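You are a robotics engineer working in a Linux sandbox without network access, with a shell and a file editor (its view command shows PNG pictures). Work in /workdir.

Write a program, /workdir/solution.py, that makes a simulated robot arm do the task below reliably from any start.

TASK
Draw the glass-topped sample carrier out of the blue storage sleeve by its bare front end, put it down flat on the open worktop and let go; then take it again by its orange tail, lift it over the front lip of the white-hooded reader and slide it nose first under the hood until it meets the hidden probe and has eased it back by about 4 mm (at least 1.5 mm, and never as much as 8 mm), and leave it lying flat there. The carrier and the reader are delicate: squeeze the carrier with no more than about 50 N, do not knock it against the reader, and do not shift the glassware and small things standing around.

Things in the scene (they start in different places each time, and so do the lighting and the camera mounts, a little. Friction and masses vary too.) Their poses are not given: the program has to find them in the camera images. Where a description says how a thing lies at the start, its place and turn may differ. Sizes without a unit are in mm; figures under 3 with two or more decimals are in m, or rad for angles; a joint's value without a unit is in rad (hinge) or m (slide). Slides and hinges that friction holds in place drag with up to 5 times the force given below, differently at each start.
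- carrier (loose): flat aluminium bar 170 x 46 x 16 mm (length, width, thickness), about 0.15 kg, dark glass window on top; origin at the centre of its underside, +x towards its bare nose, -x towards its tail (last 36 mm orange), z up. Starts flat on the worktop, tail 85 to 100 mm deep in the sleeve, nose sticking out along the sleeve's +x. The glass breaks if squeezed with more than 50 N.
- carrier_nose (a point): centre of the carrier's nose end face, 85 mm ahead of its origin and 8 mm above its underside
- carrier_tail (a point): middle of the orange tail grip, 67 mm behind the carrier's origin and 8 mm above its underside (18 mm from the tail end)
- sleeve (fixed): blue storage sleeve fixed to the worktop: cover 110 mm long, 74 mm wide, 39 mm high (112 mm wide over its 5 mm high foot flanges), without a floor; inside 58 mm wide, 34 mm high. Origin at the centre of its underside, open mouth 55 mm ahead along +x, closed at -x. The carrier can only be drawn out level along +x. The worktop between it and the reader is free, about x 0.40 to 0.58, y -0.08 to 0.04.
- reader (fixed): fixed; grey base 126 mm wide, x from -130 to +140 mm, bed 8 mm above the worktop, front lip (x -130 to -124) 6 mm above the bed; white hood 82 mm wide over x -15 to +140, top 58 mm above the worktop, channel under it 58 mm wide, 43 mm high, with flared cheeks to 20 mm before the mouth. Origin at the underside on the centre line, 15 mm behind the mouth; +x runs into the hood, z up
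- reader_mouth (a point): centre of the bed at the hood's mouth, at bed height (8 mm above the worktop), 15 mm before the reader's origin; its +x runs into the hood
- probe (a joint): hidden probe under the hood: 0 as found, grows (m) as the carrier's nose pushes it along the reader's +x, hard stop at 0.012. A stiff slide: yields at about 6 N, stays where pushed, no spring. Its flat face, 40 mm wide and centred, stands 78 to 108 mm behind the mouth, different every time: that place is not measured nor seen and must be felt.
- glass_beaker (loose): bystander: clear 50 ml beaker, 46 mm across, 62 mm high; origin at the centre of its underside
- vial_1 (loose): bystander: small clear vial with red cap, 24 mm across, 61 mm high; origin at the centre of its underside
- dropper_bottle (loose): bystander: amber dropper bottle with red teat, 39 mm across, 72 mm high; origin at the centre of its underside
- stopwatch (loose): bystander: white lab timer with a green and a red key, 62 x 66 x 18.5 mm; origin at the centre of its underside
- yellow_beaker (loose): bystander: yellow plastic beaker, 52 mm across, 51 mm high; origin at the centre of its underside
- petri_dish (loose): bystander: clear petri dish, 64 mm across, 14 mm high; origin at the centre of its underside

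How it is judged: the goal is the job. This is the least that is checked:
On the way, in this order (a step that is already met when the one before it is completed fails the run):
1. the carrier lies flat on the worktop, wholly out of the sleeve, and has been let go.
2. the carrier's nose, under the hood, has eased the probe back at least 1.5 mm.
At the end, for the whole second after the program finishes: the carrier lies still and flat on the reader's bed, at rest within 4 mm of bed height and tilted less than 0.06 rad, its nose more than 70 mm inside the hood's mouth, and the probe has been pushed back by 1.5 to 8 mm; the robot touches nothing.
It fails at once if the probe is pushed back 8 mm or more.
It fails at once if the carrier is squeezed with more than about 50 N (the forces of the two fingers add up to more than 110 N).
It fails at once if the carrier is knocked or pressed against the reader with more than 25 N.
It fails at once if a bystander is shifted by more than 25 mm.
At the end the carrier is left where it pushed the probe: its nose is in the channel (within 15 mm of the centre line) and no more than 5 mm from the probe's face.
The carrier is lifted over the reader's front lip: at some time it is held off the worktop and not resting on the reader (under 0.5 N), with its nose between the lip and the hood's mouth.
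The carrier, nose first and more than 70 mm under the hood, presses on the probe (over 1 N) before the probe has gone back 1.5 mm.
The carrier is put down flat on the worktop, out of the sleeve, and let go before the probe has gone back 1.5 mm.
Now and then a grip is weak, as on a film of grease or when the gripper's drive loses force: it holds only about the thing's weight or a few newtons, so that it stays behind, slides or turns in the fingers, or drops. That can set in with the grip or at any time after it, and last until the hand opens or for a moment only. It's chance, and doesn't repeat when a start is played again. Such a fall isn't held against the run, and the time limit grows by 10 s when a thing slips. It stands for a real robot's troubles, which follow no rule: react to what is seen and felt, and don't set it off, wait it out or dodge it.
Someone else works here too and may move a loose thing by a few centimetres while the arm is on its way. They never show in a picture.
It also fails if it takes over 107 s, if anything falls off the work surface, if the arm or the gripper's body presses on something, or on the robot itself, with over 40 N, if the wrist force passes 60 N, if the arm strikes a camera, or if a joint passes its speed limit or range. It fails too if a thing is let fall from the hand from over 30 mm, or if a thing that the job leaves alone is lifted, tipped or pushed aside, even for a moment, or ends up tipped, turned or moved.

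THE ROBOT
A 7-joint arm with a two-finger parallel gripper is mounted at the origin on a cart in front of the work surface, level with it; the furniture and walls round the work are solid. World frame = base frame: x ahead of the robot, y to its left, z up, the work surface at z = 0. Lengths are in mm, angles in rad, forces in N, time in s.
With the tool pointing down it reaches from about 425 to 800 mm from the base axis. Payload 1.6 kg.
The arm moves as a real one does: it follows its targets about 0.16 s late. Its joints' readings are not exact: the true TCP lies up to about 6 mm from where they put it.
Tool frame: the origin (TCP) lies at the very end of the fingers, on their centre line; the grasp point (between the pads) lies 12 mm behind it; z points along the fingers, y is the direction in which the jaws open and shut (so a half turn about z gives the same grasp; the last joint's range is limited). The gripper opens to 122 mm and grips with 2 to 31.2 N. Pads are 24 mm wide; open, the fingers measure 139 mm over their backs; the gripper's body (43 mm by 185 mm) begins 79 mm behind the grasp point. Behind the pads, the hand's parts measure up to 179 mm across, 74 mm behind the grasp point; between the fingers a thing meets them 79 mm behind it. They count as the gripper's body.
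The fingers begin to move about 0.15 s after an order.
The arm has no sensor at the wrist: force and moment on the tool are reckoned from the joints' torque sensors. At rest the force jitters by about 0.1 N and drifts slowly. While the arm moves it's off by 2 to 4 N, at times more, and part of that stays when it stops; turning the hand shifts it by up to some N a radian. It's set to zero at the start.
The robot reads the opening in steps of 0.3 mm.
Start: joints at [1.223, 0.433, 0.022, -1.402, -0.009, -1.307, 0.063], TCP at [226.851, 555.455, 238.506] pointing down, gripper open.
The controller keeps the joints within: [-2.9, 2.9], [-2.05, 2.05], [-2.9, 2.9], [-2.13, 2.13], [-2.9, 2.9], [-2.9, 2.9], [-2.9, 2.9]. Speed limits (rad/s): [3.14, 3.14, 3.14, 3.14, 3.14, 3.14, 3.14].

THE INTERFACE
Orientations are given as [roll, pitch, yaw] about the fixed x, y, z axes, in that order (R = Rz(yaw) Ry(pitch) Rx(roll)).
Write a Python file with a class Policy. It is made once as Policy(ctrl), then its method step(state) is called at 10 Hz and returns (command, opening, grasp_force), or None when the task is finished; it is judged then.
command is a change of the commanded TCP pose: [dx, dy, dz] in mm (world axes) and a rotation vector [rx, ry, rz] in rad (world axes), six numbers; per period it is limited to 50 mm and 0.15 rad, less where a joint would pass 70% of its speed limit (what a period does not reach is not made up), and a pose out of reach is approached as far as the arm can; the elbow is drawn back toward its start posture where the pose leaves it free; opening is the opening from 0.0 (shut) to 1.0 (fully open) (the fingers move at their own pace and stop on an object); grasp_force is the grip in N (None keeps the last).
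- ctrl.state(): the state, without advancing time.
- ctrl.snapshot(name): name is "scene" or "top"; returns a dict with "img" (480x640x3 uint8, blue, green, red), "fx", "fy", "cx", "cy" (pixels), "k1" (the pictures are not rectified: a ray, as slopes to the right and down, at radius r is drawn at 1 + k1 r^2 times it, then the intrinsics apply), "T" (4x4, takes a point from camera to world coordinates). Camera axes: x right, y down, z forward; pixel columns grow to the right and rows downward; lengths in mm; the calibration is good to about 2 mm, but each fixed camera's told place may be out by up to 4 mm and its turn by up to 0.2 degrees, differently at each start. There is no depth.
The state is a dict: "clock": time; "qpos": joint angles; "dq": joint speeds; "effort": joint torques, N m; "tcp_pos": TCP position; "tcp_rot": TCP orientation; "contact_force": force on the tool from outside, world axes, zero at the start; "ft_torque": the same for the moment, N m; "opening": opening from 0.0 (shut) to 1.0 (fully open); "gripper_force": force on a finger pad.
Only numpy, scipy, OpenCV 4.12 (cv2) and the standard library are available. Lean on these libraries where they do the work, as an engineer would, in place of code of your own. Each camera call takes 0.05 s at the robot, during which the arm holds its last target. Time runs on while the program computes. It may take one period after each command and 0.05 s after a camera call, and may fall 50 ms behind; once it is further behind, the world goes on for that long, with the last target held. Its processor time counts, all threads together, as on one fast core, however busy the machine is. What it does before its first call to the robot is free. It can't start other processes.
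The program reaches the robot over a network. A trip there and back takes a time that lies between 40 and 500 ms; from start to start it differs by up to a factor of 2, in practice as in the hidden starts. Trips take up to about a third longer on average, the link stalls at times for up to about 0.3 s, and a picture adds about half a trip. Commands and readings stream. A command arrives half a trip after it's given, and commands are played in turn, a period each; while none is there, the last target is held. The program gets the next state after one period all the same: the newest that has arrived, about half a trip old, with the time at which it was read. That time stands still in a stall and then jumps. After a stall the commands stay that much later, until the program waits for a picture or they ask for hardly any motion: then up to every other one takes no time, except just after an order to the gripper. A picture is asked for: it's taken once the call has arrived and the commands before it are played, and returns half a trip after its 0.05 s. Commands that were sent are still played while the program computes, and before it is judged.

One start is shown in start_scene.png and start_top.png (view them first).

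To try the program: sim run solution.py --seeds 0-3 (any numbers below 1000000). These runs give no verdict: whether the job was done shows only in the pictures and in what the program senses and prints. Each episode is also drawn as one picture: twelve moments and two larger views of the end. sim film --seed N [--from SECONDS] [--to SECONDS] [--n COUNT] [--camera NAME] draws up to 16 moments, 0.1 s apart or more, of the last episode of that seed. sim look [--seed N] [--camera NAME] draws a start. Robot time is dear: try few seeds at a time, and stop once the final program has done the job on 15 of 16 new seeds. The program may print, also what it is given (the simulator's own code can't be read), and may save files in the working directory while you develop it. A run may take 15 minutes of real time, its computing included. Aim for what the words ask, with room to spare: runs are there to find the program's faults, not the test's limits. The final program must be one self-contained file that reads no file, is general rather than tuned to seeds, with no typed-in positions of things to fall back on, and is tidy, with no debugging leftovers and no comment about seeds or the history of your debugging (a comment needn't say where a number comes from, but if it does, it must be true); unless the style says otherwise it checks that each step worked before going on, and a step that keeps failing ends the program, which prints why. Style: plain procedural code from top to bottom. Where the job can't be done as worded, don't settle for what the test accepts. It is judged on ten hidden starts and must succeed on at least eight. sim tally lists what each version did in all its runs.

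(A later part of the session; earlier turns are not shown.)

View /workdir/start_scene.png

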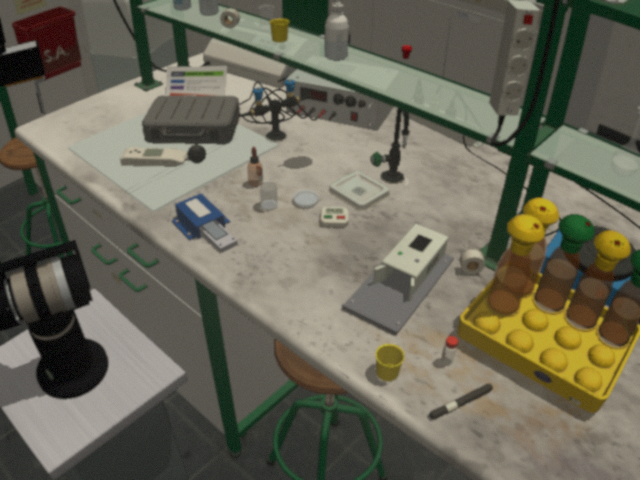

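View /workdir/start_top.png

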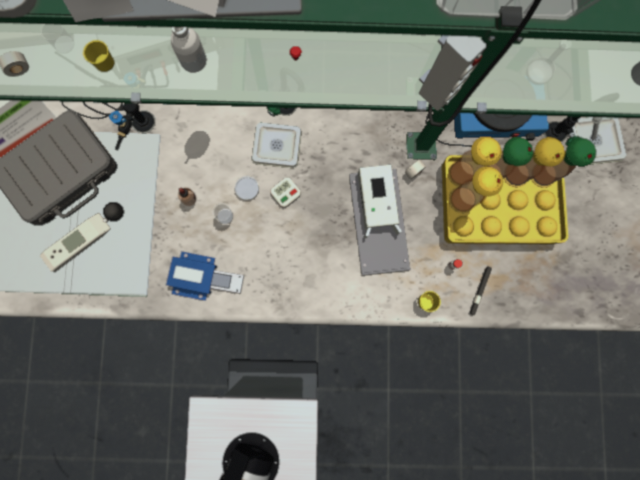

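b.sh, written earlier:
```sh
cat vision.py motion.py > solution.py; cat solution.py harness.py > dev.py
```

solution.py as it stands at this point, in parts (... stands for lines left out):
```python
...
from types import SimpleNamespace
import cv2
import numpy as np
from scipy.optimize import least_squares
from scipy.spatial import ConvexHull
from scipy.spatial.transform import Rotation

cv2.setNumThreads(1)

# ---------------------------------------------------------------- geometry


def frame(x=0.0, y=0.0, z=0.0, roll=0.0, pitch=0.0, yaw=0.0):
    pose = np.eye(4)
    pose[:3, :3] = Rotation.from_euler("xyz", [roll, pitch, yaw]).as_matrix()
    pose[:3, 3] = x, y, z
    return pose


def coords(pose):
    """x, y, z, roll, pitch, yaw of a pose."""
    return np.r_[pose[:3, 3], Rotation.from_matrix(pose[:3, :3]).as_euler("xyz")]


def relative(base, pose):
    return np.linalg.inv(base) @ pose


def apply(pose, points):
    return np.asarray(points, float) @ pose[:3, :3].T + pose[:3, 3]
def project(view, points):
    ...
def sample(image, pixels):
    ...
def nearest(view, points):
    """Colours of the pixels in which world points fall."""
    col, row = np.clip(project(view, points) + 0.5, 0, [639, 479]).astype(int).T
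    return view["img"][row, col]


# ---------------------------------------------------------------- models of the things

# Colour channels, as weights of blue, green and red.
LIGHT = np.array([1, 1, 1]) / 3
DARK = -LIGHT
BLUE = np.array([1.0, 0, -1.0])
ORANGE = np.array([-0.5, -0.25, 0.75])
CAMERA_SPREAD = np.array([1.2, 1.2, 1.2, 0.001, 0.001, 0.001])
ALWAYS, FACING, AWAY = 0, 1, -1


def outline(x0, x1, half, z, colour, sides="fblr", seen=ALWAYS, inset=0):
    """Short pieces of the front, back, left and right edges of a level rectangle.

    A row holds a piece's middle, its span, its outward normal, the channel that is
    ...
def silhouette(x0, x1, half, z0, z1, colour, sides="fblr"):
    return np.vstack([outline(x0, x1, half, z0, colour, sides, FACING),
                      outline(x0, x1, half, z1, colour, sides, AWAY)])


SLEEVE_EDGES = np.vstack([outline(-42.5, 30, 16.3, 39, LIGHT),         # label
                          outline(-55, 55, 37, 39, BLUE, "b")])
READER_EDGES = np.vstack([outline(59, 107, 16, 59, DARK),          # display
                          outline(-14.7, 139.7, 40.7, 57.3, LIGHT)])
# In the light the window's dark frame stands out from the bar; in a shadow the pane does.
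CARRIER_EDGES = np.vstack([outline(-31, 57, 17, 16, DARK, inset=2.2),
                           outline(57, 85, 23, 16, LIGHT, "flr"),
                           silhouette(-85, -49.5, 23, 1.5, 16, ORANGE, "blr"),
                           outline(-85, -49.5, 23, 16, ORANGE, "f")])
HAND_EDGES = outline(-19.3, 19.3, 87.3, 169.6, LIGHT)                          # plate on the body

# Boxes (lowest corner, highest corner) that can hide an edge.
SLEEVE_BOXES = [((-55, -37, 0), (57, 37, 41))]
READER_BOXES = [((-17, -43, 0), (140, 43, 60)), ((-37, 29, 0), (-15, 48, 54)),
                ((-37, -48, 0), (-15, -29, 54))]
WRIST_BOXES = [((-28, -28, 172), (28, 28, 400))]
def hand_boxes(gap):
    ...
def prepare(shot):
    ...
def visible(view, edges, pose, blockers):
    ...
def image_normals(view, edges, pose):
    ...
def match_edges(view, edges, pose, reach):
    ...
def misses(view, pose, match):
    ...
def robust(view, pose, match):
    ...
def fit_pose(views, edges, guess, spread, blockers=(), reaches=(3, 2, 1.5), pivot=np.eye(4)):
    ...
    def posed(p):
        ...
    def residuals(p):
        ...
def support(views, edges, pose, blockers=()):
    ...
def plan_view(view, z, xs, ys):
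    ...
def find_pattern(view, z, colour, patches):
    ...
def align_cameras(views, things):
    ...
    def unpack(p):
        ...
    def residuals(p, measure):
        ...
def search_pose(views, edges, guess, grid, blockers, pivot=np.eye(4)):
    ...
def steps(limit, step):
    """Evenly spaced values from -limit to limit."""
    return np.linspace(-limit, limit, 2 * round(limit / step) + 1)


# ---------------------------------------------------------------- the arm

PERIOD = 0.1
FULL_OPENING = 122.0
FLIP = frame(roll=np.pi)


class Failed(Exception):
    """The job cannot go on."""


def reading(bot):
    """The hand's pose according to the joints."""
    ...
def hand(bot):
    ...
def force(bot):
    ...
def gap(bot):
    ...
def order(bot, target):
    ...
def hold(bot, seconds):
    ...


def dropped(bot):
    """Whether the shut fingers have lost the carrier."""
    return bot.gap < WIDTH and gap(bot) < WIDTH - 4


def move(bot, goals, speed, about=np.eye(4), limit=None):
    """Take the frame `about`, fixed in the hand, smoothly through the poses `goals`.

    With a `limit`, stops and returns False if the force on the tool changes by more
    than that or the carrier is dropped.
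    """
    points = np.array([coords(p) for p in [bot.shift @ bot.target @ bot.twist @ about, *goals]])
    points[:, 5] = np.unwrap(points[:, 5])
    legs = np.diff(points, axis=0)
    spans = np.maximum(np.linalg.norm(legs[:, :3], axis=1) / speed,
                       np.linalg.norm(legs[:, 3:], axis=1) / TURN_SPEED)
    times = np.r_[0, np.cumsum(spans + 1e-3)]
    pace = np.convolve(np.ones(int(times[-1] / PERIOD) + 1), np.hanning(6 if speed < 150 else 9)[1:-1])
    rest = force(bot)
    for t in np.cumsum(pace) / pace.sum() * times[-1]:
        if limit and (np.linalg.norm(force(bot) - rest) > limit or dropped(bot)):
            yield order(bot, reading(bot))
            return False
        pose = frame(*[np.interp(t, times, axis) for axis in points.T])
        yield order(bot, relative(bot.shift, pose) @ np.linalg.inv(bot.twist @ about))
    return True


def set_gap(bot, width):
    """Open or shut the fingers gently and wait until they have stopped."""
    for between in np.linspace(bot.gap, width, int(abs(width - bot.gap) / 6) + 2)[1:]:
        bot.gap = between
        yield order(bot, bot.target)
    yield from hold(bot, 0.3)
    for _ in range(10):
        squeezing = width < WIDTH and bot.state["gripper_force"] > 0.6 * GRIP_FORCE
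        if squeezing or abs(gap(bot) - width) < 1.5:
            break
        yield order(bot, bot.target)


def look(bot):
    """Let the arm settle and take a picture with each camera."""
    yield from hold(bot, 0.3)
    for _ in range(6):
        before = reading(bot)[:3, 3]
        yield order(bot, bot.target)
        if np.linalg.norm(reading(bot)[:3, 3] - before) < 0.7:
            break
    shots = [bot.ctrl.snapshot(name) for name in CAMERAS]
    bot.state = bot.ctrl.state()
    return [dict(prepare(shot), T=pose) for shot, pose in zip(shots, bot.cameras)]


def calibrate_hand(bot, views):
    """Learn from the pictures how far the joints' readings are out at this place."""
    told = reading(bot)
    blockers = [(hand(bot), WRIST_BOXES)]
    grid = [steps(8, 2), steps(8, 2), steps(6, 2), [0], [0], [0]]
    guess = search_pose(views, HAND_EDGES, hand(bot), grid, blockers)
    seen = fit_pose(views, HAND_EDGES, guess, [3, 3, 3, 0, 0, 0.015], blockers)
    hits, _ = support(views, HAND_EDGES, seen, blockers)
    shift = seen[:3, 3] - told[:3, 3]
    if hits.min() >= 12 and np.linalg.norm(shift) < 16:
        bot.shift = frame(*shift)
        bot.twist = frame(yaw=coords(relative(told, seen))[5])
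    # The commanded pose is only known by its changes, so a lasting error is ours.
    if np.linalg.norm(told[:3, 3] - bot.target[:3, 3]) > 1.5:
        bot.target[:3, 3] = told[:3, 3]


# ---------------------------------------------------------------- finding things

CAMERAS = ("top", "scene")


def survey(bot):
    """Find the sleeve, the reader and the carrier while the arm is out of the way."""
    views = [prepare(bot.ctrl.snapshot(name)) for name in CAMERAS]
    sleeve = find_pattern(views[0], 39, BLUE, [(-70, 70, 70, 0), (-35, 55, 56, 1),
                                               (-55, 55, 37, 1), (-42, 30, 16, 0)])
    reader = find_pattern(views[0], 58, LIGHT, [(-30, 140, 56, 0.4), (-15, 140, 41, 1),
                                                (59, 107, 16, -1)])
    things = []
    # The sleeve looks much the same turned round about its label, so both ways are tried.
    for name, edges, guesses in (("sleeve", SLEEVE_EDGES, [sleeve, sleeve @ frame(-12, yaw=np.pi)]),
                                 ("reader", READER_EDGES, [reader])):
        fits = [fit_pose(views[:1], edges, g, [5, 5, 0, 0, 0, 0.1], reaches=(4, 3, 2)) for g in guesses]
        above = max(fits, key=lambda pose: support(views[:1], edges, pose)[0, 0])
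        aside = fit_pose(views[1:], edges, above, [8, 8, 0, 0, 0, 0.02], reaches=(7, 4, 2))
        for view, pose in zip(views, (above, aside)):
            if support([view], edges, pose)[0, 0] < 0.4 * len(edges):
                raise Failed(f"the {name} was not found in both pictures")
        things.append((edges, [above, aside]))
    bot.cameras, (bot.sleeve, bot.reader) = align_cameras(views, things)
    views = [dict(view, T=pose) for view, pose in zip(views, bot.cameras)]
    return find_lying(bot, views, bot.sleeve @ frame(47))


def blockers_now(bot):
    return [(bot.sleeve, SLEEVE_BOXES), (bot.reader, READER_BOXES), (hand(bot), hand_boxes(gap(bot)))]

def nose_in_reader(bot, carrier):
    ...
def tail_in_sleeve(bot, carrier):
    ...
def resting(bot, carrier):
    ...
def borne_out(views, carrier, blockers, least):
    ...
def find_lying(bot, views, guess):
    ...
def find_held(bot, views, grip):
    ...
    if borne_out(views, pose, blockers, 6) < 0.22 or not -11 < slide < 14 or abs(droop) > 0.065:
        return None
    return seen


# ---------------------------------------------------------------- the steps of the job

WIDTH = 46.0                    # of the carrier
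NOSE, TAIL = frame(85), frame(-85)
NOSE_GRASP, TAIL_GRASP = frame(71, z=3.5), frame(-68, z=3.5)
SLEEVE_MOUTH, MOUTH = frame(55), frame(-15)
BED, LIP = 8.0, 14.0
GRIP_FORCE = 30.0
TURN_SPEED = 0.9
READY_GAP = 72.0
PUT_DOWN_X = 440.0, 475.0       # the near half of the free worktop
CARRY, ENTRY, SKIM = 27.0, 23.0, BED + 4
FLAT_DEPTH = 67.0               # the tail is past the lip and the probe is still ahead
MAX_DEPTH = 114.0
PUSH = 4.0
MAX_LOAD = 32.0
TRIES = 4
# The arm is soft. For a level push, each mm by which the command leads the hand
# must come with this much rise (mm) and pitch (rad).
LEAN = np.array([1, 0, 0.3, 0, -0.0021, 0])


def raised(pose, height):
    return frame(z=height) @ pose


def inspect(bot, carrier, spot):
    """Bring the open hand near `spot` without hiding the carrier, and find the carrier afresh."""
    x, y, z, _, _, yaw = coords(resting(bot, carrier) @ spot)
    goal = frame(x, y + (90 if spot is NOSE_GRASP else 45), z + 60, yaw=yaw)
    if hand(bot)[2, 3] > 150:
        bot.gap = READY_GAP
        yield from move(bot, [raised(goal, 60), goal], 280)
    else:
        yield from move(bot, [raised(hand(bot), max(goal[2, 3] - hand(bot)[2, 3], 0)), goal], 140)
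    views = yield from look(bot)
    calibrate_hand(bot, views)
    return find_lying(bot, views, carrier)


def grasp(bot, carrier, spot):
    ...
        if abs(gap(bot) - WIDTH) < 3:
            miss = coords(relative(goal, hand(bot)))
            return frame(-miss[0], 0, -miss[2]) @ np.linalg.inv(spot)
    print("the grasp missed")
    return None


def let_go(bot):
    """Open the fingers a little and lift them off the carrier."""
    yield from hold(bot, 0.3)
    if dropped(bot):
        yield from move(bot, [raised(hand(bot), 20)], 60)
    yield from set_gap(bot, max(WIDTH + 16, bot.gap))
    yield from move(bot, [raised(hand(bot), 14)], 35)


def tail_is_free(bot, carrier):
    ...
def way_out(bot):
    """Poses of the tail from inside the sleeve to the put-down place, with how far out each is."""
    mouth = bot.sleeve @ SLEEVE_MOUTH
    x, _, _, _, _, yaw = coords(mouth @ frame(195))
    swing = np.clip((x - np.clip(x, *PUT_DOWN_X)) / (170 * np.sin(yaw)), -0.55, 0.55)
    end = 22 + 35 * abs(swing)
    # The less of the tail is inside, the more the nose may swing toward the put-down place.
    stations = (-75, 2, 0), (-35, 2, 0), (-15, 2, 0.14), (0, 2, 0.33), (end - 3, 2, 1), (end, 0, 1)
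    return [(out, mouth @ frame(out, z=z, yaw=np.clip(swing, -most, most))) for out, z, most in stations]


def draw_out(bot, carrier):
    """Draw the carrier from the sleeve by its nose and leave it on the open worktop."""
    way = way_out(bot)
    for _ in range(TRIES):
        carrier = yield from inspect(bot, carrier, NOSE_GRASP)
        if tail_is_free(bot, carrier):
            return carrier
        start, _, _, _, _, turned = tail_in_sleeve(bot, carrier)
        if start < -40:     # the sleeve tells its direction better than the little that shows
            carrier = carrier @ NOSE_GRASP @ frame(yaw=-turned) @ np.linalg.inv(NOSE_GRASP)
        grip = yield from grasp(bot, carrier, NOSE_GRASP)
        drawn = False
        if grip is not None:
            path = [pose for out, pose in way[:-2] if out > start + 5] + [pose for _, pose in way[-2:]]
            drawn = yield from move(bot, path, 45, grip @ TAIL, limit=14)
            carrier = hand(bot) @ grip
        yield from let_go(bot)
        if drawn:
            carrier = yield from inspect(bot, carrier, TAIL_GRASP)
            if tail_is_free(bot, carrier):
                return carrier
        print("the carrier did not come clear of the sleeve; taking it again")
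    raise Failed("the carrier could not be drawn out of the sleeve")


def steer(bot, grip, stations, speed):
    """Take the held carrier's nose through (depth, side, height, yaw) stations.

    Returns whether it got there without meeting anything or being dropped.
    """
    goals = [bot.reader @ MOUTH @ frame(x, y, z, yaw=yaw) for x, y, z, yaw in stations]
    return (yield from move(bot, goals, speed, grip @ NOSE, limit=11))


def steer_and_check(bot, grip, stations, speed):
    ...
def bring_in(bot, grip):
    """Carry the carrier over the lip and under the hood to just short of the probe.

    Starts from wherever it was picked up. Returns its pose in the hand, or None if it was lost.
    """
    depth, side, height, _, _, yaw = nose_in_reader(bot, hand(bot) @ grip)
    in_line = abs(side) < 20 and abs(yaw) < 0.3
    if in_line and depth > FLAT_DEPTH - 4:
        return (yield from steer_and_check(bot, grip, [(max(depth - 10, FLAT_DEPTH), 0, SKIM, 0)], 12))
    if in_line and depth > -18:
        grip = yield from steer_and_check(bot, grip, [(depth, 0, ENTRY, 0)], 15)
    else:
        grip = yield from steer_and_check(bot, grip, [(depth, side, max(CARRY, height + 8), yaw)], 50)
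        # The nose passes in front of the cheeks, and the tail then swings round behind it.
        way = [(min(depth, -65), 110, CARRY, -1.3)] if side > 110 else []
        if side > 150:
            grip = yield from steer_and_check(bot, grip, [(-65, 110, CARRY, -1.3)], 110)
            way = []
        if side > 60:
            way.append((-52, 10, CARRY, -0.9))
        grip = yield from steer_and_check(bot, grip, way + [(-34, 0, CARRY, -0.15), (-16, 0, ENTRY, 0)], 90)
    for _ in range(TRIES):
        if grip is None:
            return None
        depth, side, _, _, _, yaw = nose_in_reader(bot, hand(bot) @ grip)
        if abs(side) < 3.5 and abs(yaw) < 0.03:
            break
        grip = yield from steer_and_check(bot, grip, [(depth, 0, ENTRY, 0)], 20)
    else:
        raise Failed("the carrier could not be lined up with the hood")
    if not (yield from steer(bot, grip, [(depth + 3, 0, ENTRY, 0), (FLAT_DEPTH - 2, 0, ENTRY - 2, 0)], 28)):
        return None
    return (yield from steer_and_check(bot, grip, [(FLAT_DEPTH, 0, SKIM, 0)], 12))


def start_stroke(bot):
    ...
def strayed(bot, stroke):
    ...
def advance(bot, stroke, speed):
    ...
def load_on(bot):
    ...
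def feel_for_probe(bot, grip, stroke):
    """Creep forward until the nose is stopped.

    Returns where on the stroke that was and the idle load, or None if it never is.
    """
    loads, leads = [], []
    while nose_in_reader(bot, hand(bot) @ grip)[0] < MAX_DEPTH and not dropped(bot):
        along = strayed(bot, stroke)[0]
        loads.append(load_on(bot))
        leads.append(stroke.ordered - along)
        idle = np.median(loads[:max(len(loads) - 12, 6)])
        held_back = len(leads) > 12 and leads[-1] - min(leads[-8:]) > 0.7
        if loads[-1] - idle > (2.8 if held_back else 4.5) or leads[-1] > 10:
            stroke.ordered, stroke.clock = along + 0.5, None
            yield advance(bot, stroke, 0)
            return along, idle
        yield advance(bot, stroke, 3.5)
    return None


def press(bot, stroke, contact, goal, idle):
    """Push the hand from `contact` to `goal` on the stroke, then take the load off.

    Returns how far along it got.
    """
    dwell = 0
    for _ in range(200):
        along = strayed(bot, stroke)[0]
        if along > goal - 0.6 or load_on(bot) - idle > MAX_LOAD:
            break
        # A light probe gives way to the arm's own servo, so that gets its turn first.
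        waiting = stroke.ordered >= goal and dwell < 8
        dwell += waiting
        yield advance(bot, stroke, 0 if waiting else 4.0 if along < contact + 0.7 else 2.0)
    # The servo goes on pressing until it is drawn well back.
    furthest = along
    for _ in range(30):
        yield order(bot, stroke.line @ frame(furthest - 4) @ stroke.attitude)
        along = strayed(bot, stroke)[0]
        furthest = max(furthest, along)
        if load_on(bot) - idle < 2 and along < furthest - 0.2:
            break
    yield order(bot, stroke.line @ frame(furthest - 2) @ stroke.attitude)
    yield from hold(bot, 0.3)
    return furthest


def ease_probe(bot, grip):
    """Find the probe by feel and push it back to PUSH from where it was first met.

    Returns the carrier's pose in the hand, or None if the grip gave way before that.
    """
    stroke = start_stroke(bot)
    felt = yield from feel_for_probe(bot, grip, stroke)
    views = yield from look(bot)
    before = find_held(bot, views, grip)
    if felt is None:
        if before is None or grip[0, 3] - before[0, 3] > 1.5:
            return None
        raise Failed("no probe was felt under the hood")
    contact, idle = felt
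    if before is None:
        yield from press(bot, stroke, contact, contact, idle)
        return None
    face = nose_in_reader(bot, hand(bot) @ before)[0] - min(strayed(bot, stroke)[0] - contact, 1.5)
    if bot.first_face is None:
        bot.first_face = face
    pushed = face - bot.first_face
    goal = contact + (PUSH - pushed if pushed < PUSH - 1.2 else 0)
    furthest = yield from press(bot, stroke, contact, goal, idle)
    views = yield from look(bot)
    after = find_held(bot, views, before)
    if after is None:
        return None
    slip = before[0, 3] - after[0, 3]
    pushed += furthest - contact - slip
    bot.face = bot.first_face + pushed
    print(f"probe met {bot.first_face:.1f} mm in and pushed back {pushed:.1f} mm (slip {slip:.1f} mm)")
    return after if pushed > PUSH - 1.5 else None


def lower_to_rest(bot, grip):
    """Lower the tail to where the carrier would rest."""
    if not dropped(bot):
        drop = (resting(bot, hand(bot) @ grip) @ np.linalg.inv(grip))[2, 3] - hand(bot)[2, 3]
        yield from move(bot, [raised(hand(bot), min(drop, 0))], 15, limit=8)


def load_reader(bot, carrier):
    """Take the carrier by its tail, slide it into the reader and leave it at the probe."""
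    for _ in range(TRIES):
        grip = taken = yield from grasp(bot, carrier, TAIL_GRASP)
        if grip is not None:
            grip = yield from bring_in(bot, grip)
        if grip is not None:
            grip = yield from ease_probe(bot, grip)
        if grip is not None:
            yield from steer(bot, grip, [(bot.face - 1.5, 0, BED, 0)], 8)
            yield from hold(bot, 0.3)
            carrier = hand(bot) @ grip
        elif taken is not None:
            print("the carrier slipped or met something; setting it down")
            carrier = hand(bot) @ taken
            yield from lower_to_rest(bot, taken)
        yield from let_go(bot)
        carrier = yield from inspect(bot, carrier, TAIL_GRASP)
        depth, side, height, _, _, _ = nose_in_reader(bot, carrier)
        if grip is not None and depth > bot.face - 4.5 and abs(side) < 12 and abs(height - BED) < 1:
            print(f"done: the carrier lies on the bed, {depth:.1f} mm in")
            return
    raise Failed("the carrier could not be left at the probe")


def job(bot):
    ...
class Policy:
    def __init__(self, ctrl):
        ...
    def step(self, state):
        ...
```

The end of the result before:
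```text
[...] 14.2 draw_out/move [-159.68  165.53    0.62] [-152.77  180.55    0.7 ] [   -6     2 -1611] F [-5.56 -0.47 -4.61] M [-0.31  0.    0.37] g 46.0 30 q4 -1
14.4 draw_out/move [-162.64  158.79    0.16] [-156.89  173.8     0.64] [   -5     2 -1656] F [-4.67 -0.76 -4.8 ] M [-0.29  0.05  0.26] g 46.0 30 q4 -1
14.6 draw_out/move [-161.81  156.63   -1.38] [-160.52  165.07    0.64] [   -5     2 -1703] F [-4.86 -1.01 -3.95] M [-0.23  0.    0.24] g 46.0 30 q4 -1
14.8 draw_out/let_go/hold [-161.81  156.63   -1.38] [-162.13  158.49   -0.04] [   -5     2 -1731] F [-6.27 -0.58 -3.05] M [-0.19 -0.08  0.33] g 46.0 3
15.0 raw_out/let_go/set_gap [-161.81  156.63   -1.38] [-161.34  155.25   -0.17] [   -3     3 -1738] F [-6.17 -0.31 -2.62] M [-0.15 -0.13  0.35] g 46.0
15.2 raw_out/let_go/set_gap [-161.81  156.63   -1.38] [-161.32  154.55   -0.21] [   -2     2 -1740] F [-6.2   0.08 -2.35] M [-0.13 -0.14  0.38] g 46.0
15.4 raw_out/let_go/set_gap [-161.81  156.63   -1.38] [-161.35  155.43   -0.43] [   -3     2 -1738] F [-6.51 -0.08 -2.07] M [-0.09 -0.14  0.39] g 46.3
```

```bash
cd /workdir; python3 - <<'E'
s=open('vision.py').read()+open('motion.py').read()
def rep(a,b,n=1):
    global s
    assert s.count(a)>=1,a
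    s=s.replace(a,b)
rep('87.3, 169.6,','87.3, 170.3,')
# constants to the top
a=s.index('WIDTH = 46.0');b=s.index('def raised(')
s=s[:a].rstrip('\n')+'\n\n\n'+s[b:]
rep('''PERIOD = 0.1
FULL_OPENING = 122.0
FLIP = frame(roll=np.pi)

''','')
rep('''CAMERAS = ("top", "scene")

''','')
rep('CAMERA_SPREAD = np.array([1.2, 1.2, 1.2, 0.001, 0.001, 0.001])\n','')
rep('''# ---------------------------------------------------------------- geometry
''','''CAMERAS = ("top", "scene")
CAMERA_SPREAD = np.array([1.2, 1.2, 1.2, 0.001, 0.001, 0.001])  # scale of the mounts' errors
PERIOD = 0.1
FULL_OPENING = 122.0
READY_GAP = 72.0
GRIP_FORCE = 30.0
TURN_SPEED = 0.9
TRIES = 4

WIDTH = 46.0                    # of the carrier
BED, LIP = 8.0, 14.0            # heights on the reader
PUT_DOWN_X = 440.0, 475.0       # where the nose is left: the near half of the free worktop
CARRY, ENTRY, SKIM = 27.0, 23.0, BED + 4    # heights of the carrier's underside
FLAT_DEPTH = 67.0               # the tail is past the lip and the probe is still ahead
MAX_DEPTH = 114.0
PUSH = 4.0
MAX_LOAD = 23.0
# The arm is soft. For a level push, each mm by which the command leads the hand
# must come with this much rise (mm) and pitch (rad).
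LEAN = np.array([1, 0, 0.3, 0, -0.0021, 0])

# ---------------------------------------------------------------- geometry
''')
rep('''def relative(base, pose):''','''def raised(pose, height):
    return frame(z=height) @ pose


def relative(base, pose):''') 
i=s.rindex('def raised(');j=s.index('def inspect(');s=s[:i]+s[j:]
rep('''# Colour channels, as weights''','''FLIP = frame(roll=np.pi)        # tool frame to hand frame
NOSE, TAIL = frame(85), frame(-85)
NOSE_GRASP, TAIL_GRASP = frame(71, z=4), frame(-68, z=4)
SLEEVE_MOUTH, MOUTH = frame(55), frame(-15)

# Colour channels, as weights''')
rep('''def move(bot, goals''','''def slipping(bot):
    """Whether the shut fingers have lost the carrier or some of their hold on it."""
    return dropped(bot) or (bot.gap < WIDTH and bot.state["gripper_force"] < 0.93 * GRIP_FORCE)


def move(bot, goals''')
rep('''    With a `limit`, stops and returns False if the force on the tool changes by more
    than that or the carrier is dropped.
''','''    With a `limit`, stops and returns False if the force on the tool changes by more
    than that (and than turning the hand accounts for) or the carrier is slipping.
''')
rep('''        if limit and (np.linalg.norm(force(bot) - rest) > limit or dropped(bot)):
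            yield order(bot, reading(bot))
            return False
        pose = frame(*[np.interp(t, times, axis) for axis in points.T])
        yield order(bot, relative(bot.shift, pose) @''','''        point = [np.interp(t, times, axis) for axis in points.T]
        drift = 6 * abs(point[5] - points[0, 5])
        if limit and (np.linalg.norm(force(bot) - rest) > limit + drift or slipping(bot)):
            yield order(bot, reading(bot))
            yield from hold(bot, 0.6)
            return False
        yield order(bot, relative(bot.shift, frame(*point)) @''')
rep('''        squeezing = width < WIDTH and bot.state["gripper_force"] > 0.6 * GRIP_FORCE
        if squeezing or abs''','''        squeezing = width < WIDTH and not slipping(bot)
        if squeezing or abs''')
rep('''    bot.state = bot.ctrl.state()
''','''    bot.state = bot.ctrl.state()
    # The commanded pose is known only by its changes, which the controller may have cut short.
    error = coords(relative(reading(bot), bot.target))
    if np.linalg.norm(error[:3]) > (4 if bot.gap < WIDTH else 1.5):
        bot.target = frame(*(reading(bot) - bot.target)[:3, 3]) @ bot.target
    if np.linalg.norm(error[3:]) > 0.04:
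        bot.target = reading(bot)
''')
rep('''    # The commanded pose is only known by its changes, so a lasting error is ours.
    if np.linalg.norm(told[:3, 3] - bot.target[:3, 3]) > 1.5:
        bot.target[:3, 3] = told[:3, 3]
''','')
rep("stations = (-75, 2, 0), (-35, 2, 0), (-15, 2, 0.14), (0, 2, 0.33), (end - 3, 2, 1), (end, 0, 1)","stations = (-75, 5, 0), (-35, 5, 0), (-15, 5, 0.14), (0, 5, 0.33), (end - 4, 4, 1), (end, 0, 1)")
rep('''            path = [pose for out, pose in way[:-2] if out > start + 5] + [pose for _, pose in way[-2:]]
            drawn = yield from move(bot, path, 45, grip @ TAIL, limit=14)
''','''            path = [pose for out, pose in way[:-2] if out > start + 5] + [pose for _, pose in way[-2:]]
            drawn = yield from move(bot, [raised(hand(bot), 5)], 25, limit=12)
            if drawn:
                drawn = yield from move(bot, path, 45, grip @ TAIL, limit=12)
            if not drawn:
                yield from lower_to_rest(bot, grip)
''')
rep("grip @ NOSE, limit=11))","grip @ NOSE, limit=8))")
a=s.index("        # The nose passes in front");b=s.index("    for _ in range(TRIES):\n        if grip is None:\n            return None")
s=s[:a]+'''        if side > 100:
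            grip = yield from steer_and_check(bot, grip, [(-65, 90, CARRY, -1.3)], 110)
        way = []
        if grip is not None and (side > 55 or depth < -105):
            # Slowly over the edge of the base, which the nose would strike if it sank.
            if not (yield from steer(bot, grip, [(-60, min(side, 50), CARRY, np.clip(yaw, -1.15, 0))], 25)):
                return None
            way = [(-52, 10, CARRY, np.clip(yaw, -0.9, 0))]
        # The nose stays in front of the cheeks while the tail swings round behind it.
        grip = yield from steer_and_check(bot, grip, way + [(-34, 0, CARRY, -0.15), (-16, 0, ENTRY, 0)], 70)
'''+s[b:]
rep("< MAX_DEPTH and not dropped(bot):","< MAX_DEPTH and not slipping(bot):")
rep("load_on(bot) - idle > MAX_LOAD:","load_on(bot) - idle > MAX_LOAD or slipping(bot):")
rep('''    felt = yield from feel_for_probe(bot, grip, stroke)
''','''    felt = yield from feel_for_probe(bot, grip, stroke)
    if felt is None and slipping(bot):
        return None
''')
# lower_to_rest: unconditional on finger force, moved before draw_out
i=s.index('def lower_to_rest');j=s.index('def load_reader')
s=s[:i]+s[j:]
rep('def let_go(bot):','''def lower_to_rest(bot, grip):
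    """Lower the hand until the carrier, if it is still there, should rest on what is below."""
    drop = (hand(bot) - resting(bot, hand(bot) @ grip) @ np.linalg.inv(grip))[2, 3]
    rest = force(bot)[2]
    for _ in range(round(drop / 1.5)):
        if dropped(bot) or force(bot)[2] - rest > 7:
            break
        yield order(bot, raised(bot.target, -1.5))


def let_go(bot):''')
open('solution.py','w').write(s)
E
rm vision.py motion.py; echo 'cat solution.py harness.py > dev.py' > b.sh; sh b.sh; sed -n '330,900p' solution.py
```

```text
            score += np.clip(np.maximum(fall, -0.8 * fall) if edge[13] else fall, -0.5, 1)
    return poses[score.argmax()]


def steps(limit, step):
    """Evenly spaced values from -limit to limit."""
    return np.linspace(-limit, limit, 2 * round(limit / step) + 1)


# ---------------------------------------------------------------- the arm


class Failed(Exception):
    """The job cannot go on."""


def reading(bot):
    """The hand's pose according to the joints."""
    return frame(*bot.state["tcp_pos"], *bot.state["tcp_rot"]) @ FLIP


def hand(bot):
    """The hand's pose in the cameras' world."""
    return bot.shift @ reading(bot) @ bot.twist


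def force(bot):
    return np.array(bot.state["contact_force"], float)


def gap(bot):
    return bot.state["opening"] * FULL_OPENING


def order(bot, target):
    """The command that takes the commanded pose to `target`, given as the joints read it."""
    turn = Rotation.from_matrix(target[:3, :3] @ bot.target[:3, :3].T).as_rotvec()
    command = np.r_[target[:3, 3] - bot.target[:3, 3], turn]
    bot.target = target
    return command, bot.gap / FULL_OPENING, GRIP_FORCE


def hold(bot, seconds):
    for _ in range(round(seconds / PERIOD)):
        yield order(bot, bot.target)


def dropped(bot):
    """Whether the shut fingers have lost the carrier."""
    return bot.gap < WIDTH and gap(bot) < WIDTH - 4


def slipping(bot):
    """Whether the shut fingers have lost the carrier or some of their hold on it."""
    return dropped(bot) or (bot.gap < WIDTH and bot.state["gripper_force"] < 0.93 * GRIP_FORCE)


def move(bot, goals, speed, about=np.eye(4), limit=None):
    """Take the frame `about`, fixed in the hand, smoothly through the poses `goals`.

    With a `limit`, stops and returns False if the force on the tool changes by more
    than that (and than turning the hand accounts for) or the carrier is slipping.
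    """
    points = np.array([coords(p) for p in [bot.shift @ bot.target @ bot.twist @ about, *goals]])
    points[:, 5] = np.unwrap(points[:, 5])
    legs = np.diff(points, axis=0)
    spans = np.maximum(np.linalg.norm(legs[:, :3], axis=1) / speed,
                       np.linalg.norm(legs[:, 3:], axis=1) / TURN_SPEED)
    times = np.r_[0, np.cumsum(spans + 1e-3)]
    pace = np.convolve(np.ones(int(times[-1] / PERIOD) + 1), np.hanning(6 if speed < 150 else 9)[1:-1])
    rest = force(bot)
    for t in np.cumsum(pace) / pace.sum() * times[-1]:
        point = [np.interp(t, times, axis) for axis in points.T]
        drift = 6 * abs(point[5] - points[0, 5])
        if limit and (np.linalg.norm(force(bot) - rest) > limit + drift or slipping(bot)):
            yield order(bot, reading(bot))
            yield from hold(bot, 0.6)
            return False
        yield order(bot, relative(bot.shift, frame(*point)) @ np.linalg.inv(bot.twist @ about))
    return True


def set_gap(bot, width):
    """Open or shut the fingers gently and wait until they have stopped."""
    for between in np.linspace(bot.gap, width, int(abs(width - bot.gap) / 6) + 2)[1:]:
        bot.gap = between
        yield order(bot, bot.target)
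    yield from hold(bot, 0.3)
    for _ in range(10):
        squeezing = width < WIDTH and not slipping(bot)
        if squeezing or abs(gap(bot) - width) < 1.5:
            break
        yield order(bot, bot.target)


def look(bot):
    """Let the arm settle and take a picture with each camera."""
    yield from hold(bot, 0.3)
    for _ in range(6):
        before = reading(bot)[:3, 3]
        yield order(bot, bot.target)
        if np.linalg.norm(reading(bot)[:3, 3] - before) < 0.7:
            break
    shots = [bot.ctrl.snapshot(name) for name in CAMERAS]
    bot.state = bot.ctrl.state()
    # The commanded pose is known only by its changes, which the controller may have cut short.
    error = coords(relative(reading(bot), bot.target))
    if np.linalg.norm(error[:3]) > (4 if bot.gap < WIDTH else 1.5):
        bot.target = frame(*(reading(bot) - bot.target)[:3, 3]) @ bot.target
    if np.linalg.norm(error[3:]) > 0.04:
        bot.target = reading(bot)
    return [dict(prepare(shot), T=pose) for shot, pose in zip(shots, bot.cameras)]


def calibrate_hand(bot, views):
    """Learn from the pictures how far the joints' readings are out at this place."""
    told = reading(bot)
    blockers = [(hand(bot), WRIST_BOXES)]
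    grid = [steps(8, 2), steps(8, 2), steps(6, 2), [0], [0], [0]]
    guess = search_pose(views, HAND_EDGES, hand(bot), grid, blockers)
    seen = fit_pose(views, HAND_EDGES, guess, [3, 3, 3, 0, 0, 0.015], blockers)
    hits, _ = support(views, HAND_EDGES, seen, blockers)
    shift = seen[:3, 3] - told[:3, 3]
    if hits.min() >= 12 and np.linalg.norm(shift) < 16:
        bot.shift = frame(*shift)
        bot.twist = frame(yaw=coords(relative(told, seen))[5])


# ---------------------------------------------------------------- finding things


def survey(bot):
    """Find the sleeve, the reader and the carrier while the arm is out of the way."""
    views = [prepare(bot.ctrl.snapshot(name)) for name in CAMERAS]
    sleeve = find_pattern(views[0], 39, BLUE, [(-70, 70, 70, 0), (-35, 55, 56, 1),
                                               (-55, 55, 37, 1), (-42, 30, 16, 0)])
    reader = find_pattern(views[0], 58, LIGHT, [(-30, 140, 56, 0.4), (-15, 140, 41, 1),
                                                (59, 107, 16, -1)])
    things = []
    # The sleeve looks much the same turned round about its label, so both ways are tried.
    for name, edges, guesses in (("sleeve", SLEEVE_EDGES, [sleeve, sleeve @ frame(-12, yaw=np.pi)]),
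                                 ("reader", READER_EDGES, [reader])):
        fits = [fit_pose(views[:1], edges, g, [5, 5, 0, 0, 0, 0.1], reaches=(4, 3, 2)) for g in guesses]
        above = max(fits, key=lambda pose: support(views[:1], edges, pose)[0, 0])
        aside = fit_pose(views[1:], edges, above, [8, 8, 0, 0, 0, 0.02], reaches=(7, 4, 2))
        for view, pose in zip(views, (above, aside)):
            if support([view], edges, pose)[0, 0] < 0.4 * len(edges):
                raise Failed(f"the {name} was not found in both pictures")
        things.append((edges, [above, aside]))
    bot.cameras, (bot.sleeve, bot.reader) = align_cameras(views, things)
    views = [dict(view, T=pose) for view, pose in zip(views, bot.cameras)]
    return find_lying(bot, views, bot.sleeve @ frame(47))


def blockers_now(bot):
    return [(bot.sleeve, SLEEVE_BOXES), (bot.reader, READER_BOXES), (hand(bot), hand_boxes(gap(bot)))]


def nose_in_reader(bot, carrier):
    """Coordinates of the nose's lower edge, x being its depth behind the hood's mouth."""
    return coords(relative(bot.reader @ MOUTH, carrier @ NOSE))


def tail_in_sleeve(bot, carrier):
    """Coordinates of the tail's lower edge, x being how far it is clear of the sleeve's mouth."""
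    return coords(relative(bot.sleeve @ SLEEVE_MOUTH, carrier @ TAIL))


def resting(bot, carrier):
    """The pose in which the carrier would lie there, on the worktop, the bed or the lip."""
    x, y, _, _, _, yaw = coords(carrier)
    flat = frame(x, y, yaw=yaw)
    along = np.linspace(-85, 85, 86)
    under = apply(relative(bot.reader, flat), [[(a, b, 0) for b in (-20, 0, 20)] for a in along])
    on_base = (under[..., 0] > -130) & (abs(under[..., 1]) < 63)
    ground = (on_base * np.where(under[..., 0] < -124, LIP, BED)).max(1)
    # It lies on the side of the ground's convex hull that is under its middle.
    sides = ConvexHull(np.vstack([np.c_[along, ground], [0, -1]])).equations
    a, b, c = min(sides[sides[:, 1] > 0.5], key=lambda side: -side[2] / side[1])
    return flat @ frame(z=-c / b, pitch=np.arctan2(a, b))


def borne_out(views, carrier, blockers, least):
    """How well the pictures bear the carrier's pose out, 0 to 1, given that at `least`
    so many edge pieces should show.

    The cross edges are counted apart, as the long ones also fit a carrier that has slid.
    """
    shares = []
    for edges, few in (CARRIER_EDGES, least), (CARRIER_EDGES[CARRIER_EDGES[:, 6] != 0], 6):
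        hits, shown = support(views, edges, carrier, blockers)
        shares.append(max(hits.sum() / max(shown.sum(), few), hits[-1] / max(shown[-1], few)))
    return shares[0] * shares[1]


def find_lying(bot, views, guess):
    """Pose of the carrier at rest, somewhere about `guess` or back in the sleeve."""
    guess = resting(bot, guess)
    blockers = blockers_now(bot)
    near = [steps(10, 2), steps(6, 2), [0], [0], [0], steps(0.06, 0.03)]
    wide = [steps(60, 4), steps(54, 3), [0], [0], [0], steps(0.56, 0.07)]
    trials = [(guess @ frame(x), near) for x in (0, 20, -20, 40, -40)]
    if tail_in_sleeve(bot, guess)[0] < 40:
        trials += [(bot.sleeve @ frame(x), near) for x in range(35, 140, 20)]
    level = frame(*guess[:2, 3], yaw=coords(guess)[5])
    trials += [(level, wide)]
    if abs(nose_in_reader(bot, guess)[1]) < 150:
        trials += [(level @ frame(z=z, pitch=pitch), wide) for z, pitch in ((12, 0.04), (11, -0.13))]
    best = 0, None
    for start, grid in trials:
        pose = search_pose(views, CARRIER_EDGES, resting(bot, start) if grid is near else start, grid, blockers)
        for reaches in (3,), (2, 1.5):
            pose = fit_pose(views, CARRIER_EDGES, resting(bot, pose), [4, 4, 0, 0, 0, 0.05], blockers, reaches)
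        best = max(best, (borne_out(views, pose, blockers, 24), pose), key=lambda found: found[0])
        if best[0] > 0.6:
            break
    if best[0] < 0.25:
        raise Failed("the carrier was not found")
    return resting(bot, best[1])


def find_held(bot, views, grip):
    """The pose in the hand of the carrier held by its tail, or None if it has slipped badly.

    The height at the fingers is left to the joints, which know it better than the cameras.
    Under the hood only the tail shows, and only its slide in the fingers can be measured.
    """
    if dropped(bot):
        return None
    blockers = blockers_now(bot)
    guess = hand(bot) @ grip
    if nose_in_reader(bot, guess)[0] > 10:
        views = views[1:]
        grid, spread = [steps(12, 1), [0], [0], [0], [0], [0]], [4, 0, 0, 0, 0, 0]
    else:
        # Only the camera at the side can tell a droop, and only if the hand is not in its way.
        droop = 0.06 if len(visible(views[1], CARRIER_EDGES, guess, blockers)) > 35 else 0
        grid = [steps(12, 2), steps(6, 1.5), [0], [0], steps(droop, 0.015), steps(0.03, 0.015)]
        spread = [4, 3, 0, 0, droop / 2, 0.03]
    guess = search_pose(views, CARRIER_EDGES, guess, grid, blockers, TAIL_GRASP)
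    pose = fit_pose(views, CARRIER_EDGES, guess, spread, blockers, pivot=TAIL_GRASP)
    seen = relative(hand(bot), pose)
    slide, _, _, _, droop, _ = coords(seen @ TAIL_GRASP)
    if borne_out(views, pose, blockers, 6) < 0.22 or not -11 < slide < 14 or abs(droop) > 0.065:
        return None
    return seen


# ---------------------------------------------------------------- the steps of the job


def inspect(bot, carrier, spot):
    """Bring the open hand near `spot` without hiding the carrier, and find the carrier afresh."""
    x, y, z, _, _, yaw = coords(resting(bot, carrier) @ spot)
    goal = frame(x, y + (90 if spot is NOSE_GRASP else 45), z + 60, yaw=yaw)
    if hand(bot)[2, 3] > 150:
        bot.gap = READY_GAP
        yield from move(bot, [raised(goal, 60), goal], 280)
    else:
        yield from move(bot, [raised(hand(bot), max(goal[2, 3] - hand(bot)[2, 3], 0)), goal], 140)
    views = yield from look(bot)
    calibrate_hand(bot, views)
    return find_lying(bot, views, carrier)


def grasp(bot, carrier, spot):
    """Take the lying carrier at `spot`; returns its pose in the hand, or None on a miss."""
    goal = carrier @ spot
    bot.gap = READY_GAP if nose_in_reader(bot, carrier)[0] < 60 else READY_GAP - 6
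    height = hand(bot)[2, 3] - goal[2, 3]
    yield from move(bot, [raised(goal, height - 8), raised(goal, 20)], 110)
    yield from hold(bot, 0.2)
    if (yield from move(bot, [goal], 15, limit=8)):
        yield from hold(bot, 0.2)
        yield from set_gap(bot, WIDTH - 10)
        if abs(gap(bot) - WIDTH) < 3:
            miss = coords(relative(goal, hand(bot)))
            return frame(-miss[0], 0, -miss[2]) @ np.linalg.inv(spot)
    print("the grasp missed")
    return None


def lower_to_rest(bot, grip):
    """Lower the hand until the carrier, if it is still there, should rest on what is below."""
    drop = (hand(bot) - resting(bot, hand(bot) @ grip) @ np.linalg.inv(grip))[2, 3]
    rest = force(bot)[2]
    for _ in range(round(drop / 1.5)):
        if dropped(bot) or force(bot)[2] - rest > 7:
            break
        yield order(bot, raised(bot.target, -1.5))


def let_go(bot):
    """Open the fingers a little and lift them off the carrier."""
    yield from hold(bot, 0.3)
    if dropped(bot):
        yield from move(bot, [raised(hand(bot), 20)], 60)
    yield from set_gap(bot, max(WIDTH + 16, bot.gap))
    yield from move(bot, [raised(hand(bot), 14)], 35)


def tail_is_free(bot, carrier):
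    """Whether the carrier is out of the sleeve, with room for the open fingers at its tail."""
    out, _, _, _, _, turned = tail_in_sleeve(bot, carrier)
    return out > 6 + 45 * abs(np.sin(turned))


def way_out(bot):
    """Poses of the tail from inside the sleeve to the put-down place, with how far out each is."""
    mouth = bot.sleeve @ SLEEVE_MOUTH
    x, _, _, _, _, yaw = coords(mouth @ frame(195))
    swing = np.clip((x - np.clip(x, *PUT_DOWN_X)) / (170 * np.sin(yaw)), -0.55, 0.55)
    end = 22 + 35 * abs(swing)
    # The less of the tail is inside, the more the nose may swing toward the put-down place.
    stations = (-75, 5, 0), (-35, 5, 0), (-15, 5, 0.14), (0, 5, 0.33), (end - 4, 4, 1), (end, 0, 1)
    return [(out, mouth @ frame(out, z=z, yaw=np.clip(swing, -most, most))) for out, z, most in stations]


def draw_out(bot, carrier):
    """Draw the carrier from the sleeve by its nose and leave it on the open worktop."""
    way = way_out(bot)
    for _ in range(TRIES):
        carrier = yield from inspect(bot, carrier, NOSE_GRASP)
        if tail_is_free(bot, carrier):
            return carrier
        start, _, _, _, _, turned = tail_in_sleeve(bot, carrier)
        if start < -40:     # the sleeve tells its direction better than the little that shows
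            carrier = carrier @ NOSE_GRASP @ frame(yaw=-turned) @ np.linalg.inv(NOSE_GRASP)
        grip = yield from grasp(bot, carrier, NOSE_GRASP)
        drawn = False
        if grip is not None:
            path = [pose for out, pose in way[:-2] if out > start + 5] + [pose for _, pose in way[-2:]]
            drawn = yield from move(bot, [raised(hand(bot), 5)], 25, limit=12)
            if drawn:
                drawn = yield from move(bot, path, 45, grip @ TAIL, limit=12)
            if not drawn:
                yield from lower_to_rest(bot, grip)
            carrier = hand(bot) @ grip
        yield from let_go(bot)
        if drawn:
            carrier = yield from inspect(bot, carrier, TAIL_GRASP)
            if tail_is_free(bot, carrier):
                return carrier
        print("the carrier did not come clear of the sleeve; taking it again")
    raise Failed("the carrier could not be drawn out of the sleeve")


def steer(bot, grip, stations, speed):
    """Take the held carrier's nose through (depth, side, height, yaw) stations.

    Returns whether it got there without meeting anything or being dropped.
    """
    goals = [bot.reader @ MOUTH @ frame(x, y, z, yaw=yaw) for x, y, z, yaw in stations]
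    return (yield from move(bot, goals, speed, grip @ NOSE, limit=8))


def steer_and_check(bot, grip, stations, speed):
    """Steer, then look; returns the carrier's pose in the hand, or None if all is not well."""
    if grip is None or not (yield from steer(bot, grip, stations, speed)):
        return None
    views = yield from look(bot)
    return find_held(bot, views, grip)


def bring_in(bot, grip):
    """Carry the carrier over the lip and under the hood to just short of the probe.

    Starts from wherever it was picked up. Returns its pose in the hand, or None if it was lost.
    """
    depth, side, height, _, _, yaw = nose_in_reader(bot, hand(bot) @ grip)
    in_line = abs(side) < 20 and abs(yaw) < 0.3
    if in_line and depth > FLAT_DEPTH - 4:
        return (yield from steer_and_check(bot, grip, [(max(depth - 10, FLAT_DEPTH), 0, SKIM, 0)], 12))
    if in_line and depth > -18:
        grip = yield from steer_and_check(bot, grip, [(depth, 0, ENTRY, 0)], 15)
    else:
        grip = yield from steer_and_check(bot, grip, [(depth, side, max(CARRY, height + 8), yaw)], 50)
        if side > 100:
            grip = yield from steer_and_check(bot, grip, [(-65, 90, CARRY, -1.3)], 110)
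        way = []
        if grip is not None and (side > 55 or depth < -105):
            # Slowly over the edge of the base, which the nose would strike if it sank.
            if not (yield from steer(bot, grip, [(-60, min(side, 50), CARRY, np.clip(yaw, -1.15, 0))], 25)):
                return None
            way = [(-52, 10, CARRY, np.clip(yaw, -0.9, 0))]
        # The nose stays in front of the cheeks while the tail swings round behind it.
        grip = yield from steer_and_check(bot, grip, way + [(-34, 0, CARRY, -0.15), (-16, 0, ENTRY, 0)], 70)
    for _ in range(TRIES):
        if grip is None:
            return None
        depth, side, _, _, _, yaw = nose_in_reader(bot, hand(bot) @ grip)
        if abs(side) < 3.5 and abs(yaw) < 0.03:
            break
        grip = yield from steer_and_check(bot, grip, [(depth, 0, ENTRY, 0)], 20)
    else:
        raise Failed("the carrier could not be lined up with the hood")
    if not (yield from steer(bot, grip, [(depth + 3, 0, ENTRY, 0), (FLAT_DEPTH - 2, 0, ENTRY - 2, 0)], 28)):
        return None
    return (yield from steer_and_check(bot, grip, [(FLAT_DEPTH, 0, SKIM, 0)], 12))


def start_stroke(bot):
    """A straight, level stroke of the hand along the reader from where it is commanded now."""
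    line = frame(*bot.target[:3, 3], yaw=coords(bot.reader)[5])
    return SimpleNamespace(line=line, attitude=relative(line, bot.target), ordered=0.0,
                           trim=np.zeros(6), clock=None)


def strayed(bot, stroke):
    """The hand's coordinates on the stroke: how far along it is, and how far off in the rest."""
    return coords(relative(stroke.line, reading(bot)) @ np.linalg.inv(stroke.attitude))


def advance(bot, stroke, speed):
    """One period of the stroke, leaning into the load; it waits while no new reading comes."""
    if bot.state["clock"] == stroke.clock:
        return order(bot, bot.target)
    stroke.clock = bot.state["clock"]
    stroke.ordered += speed * PERIOD
    place = strayed(bot, stroke)
    stroke.trim[1:] -= 0.06 * place[1:]
    lead = max(stroke.ordered - place[0] - 2, 0)
    offset = stroke.trim + LEAN * lead
    return order(bot, stroke.line @ frame(stroke.ordered, *offset[1:]) @ stroke.attitude)


def load_on(bot):
    """The force that resists the hand along the reader, with the sensor's bias."""
    return -force(bot) @ bot.reader[:3, 0]


def feel_for_probe(bot, grip, stroke):
    """Creep forward until the nose is stopped.

    Returns where on the stroke that was and the idle load, or None if it never is.
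    """
    loads, leads = [], []
    while nose_in_reader(bot, hand(bot) @ grip)[0] < MAX_DEPTH and not slipping(bot):
        along = strayed(bot, stroke)[0]
        loads.append(load_on(bot))
        leads.append(stroke.ordered - along)
        idle = np.median(loads[:max(len(loads) - 12, 6)])
        held_back = len(leads) > 12 and leads[-1] - min(leads[-8:]) > 0.7
        if loads[-1] - idle > (2.8 if held_back else 4.5) or leads[-1] > 10:
            stroke.ordered, stroke.clock = along + 0.5, None
            yield advance(bot, stroke, 0)
            return along, idle
        yield advance(bot, stroke, 3.5)
    return None


def press(bot, stroke, contact, goal, idle):
    """Push the hand from `contact` to `goal` on the stroke, then take the load off.

    Returns how far along it got.
    """
    dwell = 0
    for _ in range(200):
        along = strayed(bot, stroke)[0]
        if along > goal - 0.6 or load_on(bot) - idle > MAX_LOAD or slipping(bot):
            break
        # A light probe gives way to the arm's own servo, so that gets its turn first.
        waiting = stroke.ordered >= goal and dwell < 8
        dwell += waiting
        yield advance(bot, stroke, 0 if waiting else 4.0 if along < contact + 0.7 else 2.0)
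    # The servo goes on pressing until it is drawn well back.
    furthest = along
    for _ in range(30):
        yield order(bot, stroke.line @ frame(furthest - 4) @ stroke.attitude)
        along = strayed(bot, stroke)[0]
        furthest = max(furthest, along)
        if load_on(bot) - idle < 2 and along < furthest - 0.2:
            break
    yield order(bot, stroke.line @ frame(furthest - 2) @ stroke.attitude)
    yield from hold(bot, 0.3)
    return furthest


def ease_probe(bot, grip):
    """Find the probe by feel and push it back to PUSH from where it was first met.

    Returns the carrier's pose in the hand, or None if the grip gave way before that.
    """
    stroke = start_stroke(bot)
    felt = yield from feel_for_probe(bot, grip, stroke)
    if felt is None and slipping(bot):
        return None
    views = yield from look(bot)
    before = find_held(bot, views, grip)
    if felt is None:
        if before is None or grip[0, 3] - before[0, 3] > 1.5:
            return None
        raise Failed("no probe was felt under the hood")
    contact, idle = felt
    if before is None:
        yield from press(bot, stroke, contact, contact, idle)
        return None
    face = nose_in_reader(bot, hand(bot) @ before)[0] - min(strayed(bot, stroke)[0] - contact, 1.5)
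    if bot.first_face is None:
        bot.first_face = face
    pushed = face - bot.first_face
    goal = contact + (PUSH - pushed if pushed < PUSH - 1.2 else 0)
    furthest = yield from press(bot, stroke, contact, goal, idle)
    views = yield from look(bot)
    after = find_held(bot, views, before)
    if after is None:
        return None
    slip = before[0, 3] - after[0, 3]
    pushed += furthest - contact - slip
    bot.face = bot.first_face + pushed
    print(f"probe met {bot.first_face:.1f} mm in and pushed back {pushed:.1f} mm (slip {slip:.1f} mm)")
    return after if pushed > PUSH - 1.5 else None


def load_reader(bot, carrier):
    """Take the carrier by its tail, slide it into the reader and leave it at the probe."""
    for _ in range(TRIES):
        grip = taken = yield from grasp(bot, carrier, TAIL_GRASP)
        if grip is not None:
            grip = yield from bring_in(bot, grip)
        if grip is not None:
            grip = yield from ease_probe(bot, grip)
        if grip is not None:
            yield from steer(bot, grip, [(bot.face - 1.5, 0, BED, 0)], 8)
            yield from hold(bot, 0.3)
            carrier = hand(bot) @ grip
        elif taken is not None:
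            print("the carrier slipped or met something; setting it down")
            carrier = hand(bot) @ taken
            yield from lower_to_rest(bot, taken)
        yield from let_go(bot)
        carrier = yield from inspect(bot, carrier, TAIL_GRASP)
        depth, side, height, _, _, _ = nose_in_reader(bot, carrier)
        if grip is not None and depth > bot.face - 4.5 and abs(side) < 12 and abs(height - BED) < 1:
            print(f"done: the carrier lies on the bed, {depth:.1f} mm in")
            return
    raise Failed("the carrier could not be left at the probe")


def job(bot):
    try:
        bot.target = reading(bot)
        carrier = survey(bot)
        carrier = yield from draw_out(bot, carrier)
        yield from load_reader(bot, carrier)
    except Failed as reason:
        print("stopped:", reason)


class Policy:
    def __init__(self, ctrl):
        self.bot = SimpleNamespace(ctrl=ctrl, state=None, target=None, gap=FULL_OPENING,
                                   shift=np.eye(4), twist=np.eye(4),
                                   cameras=None, sleeve=None, reader=None, first_face=None, face=None)
        self.job = job(self.bot)

    def step(self, state):
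        self.bot.state = state
        return next(self.job, None)
```

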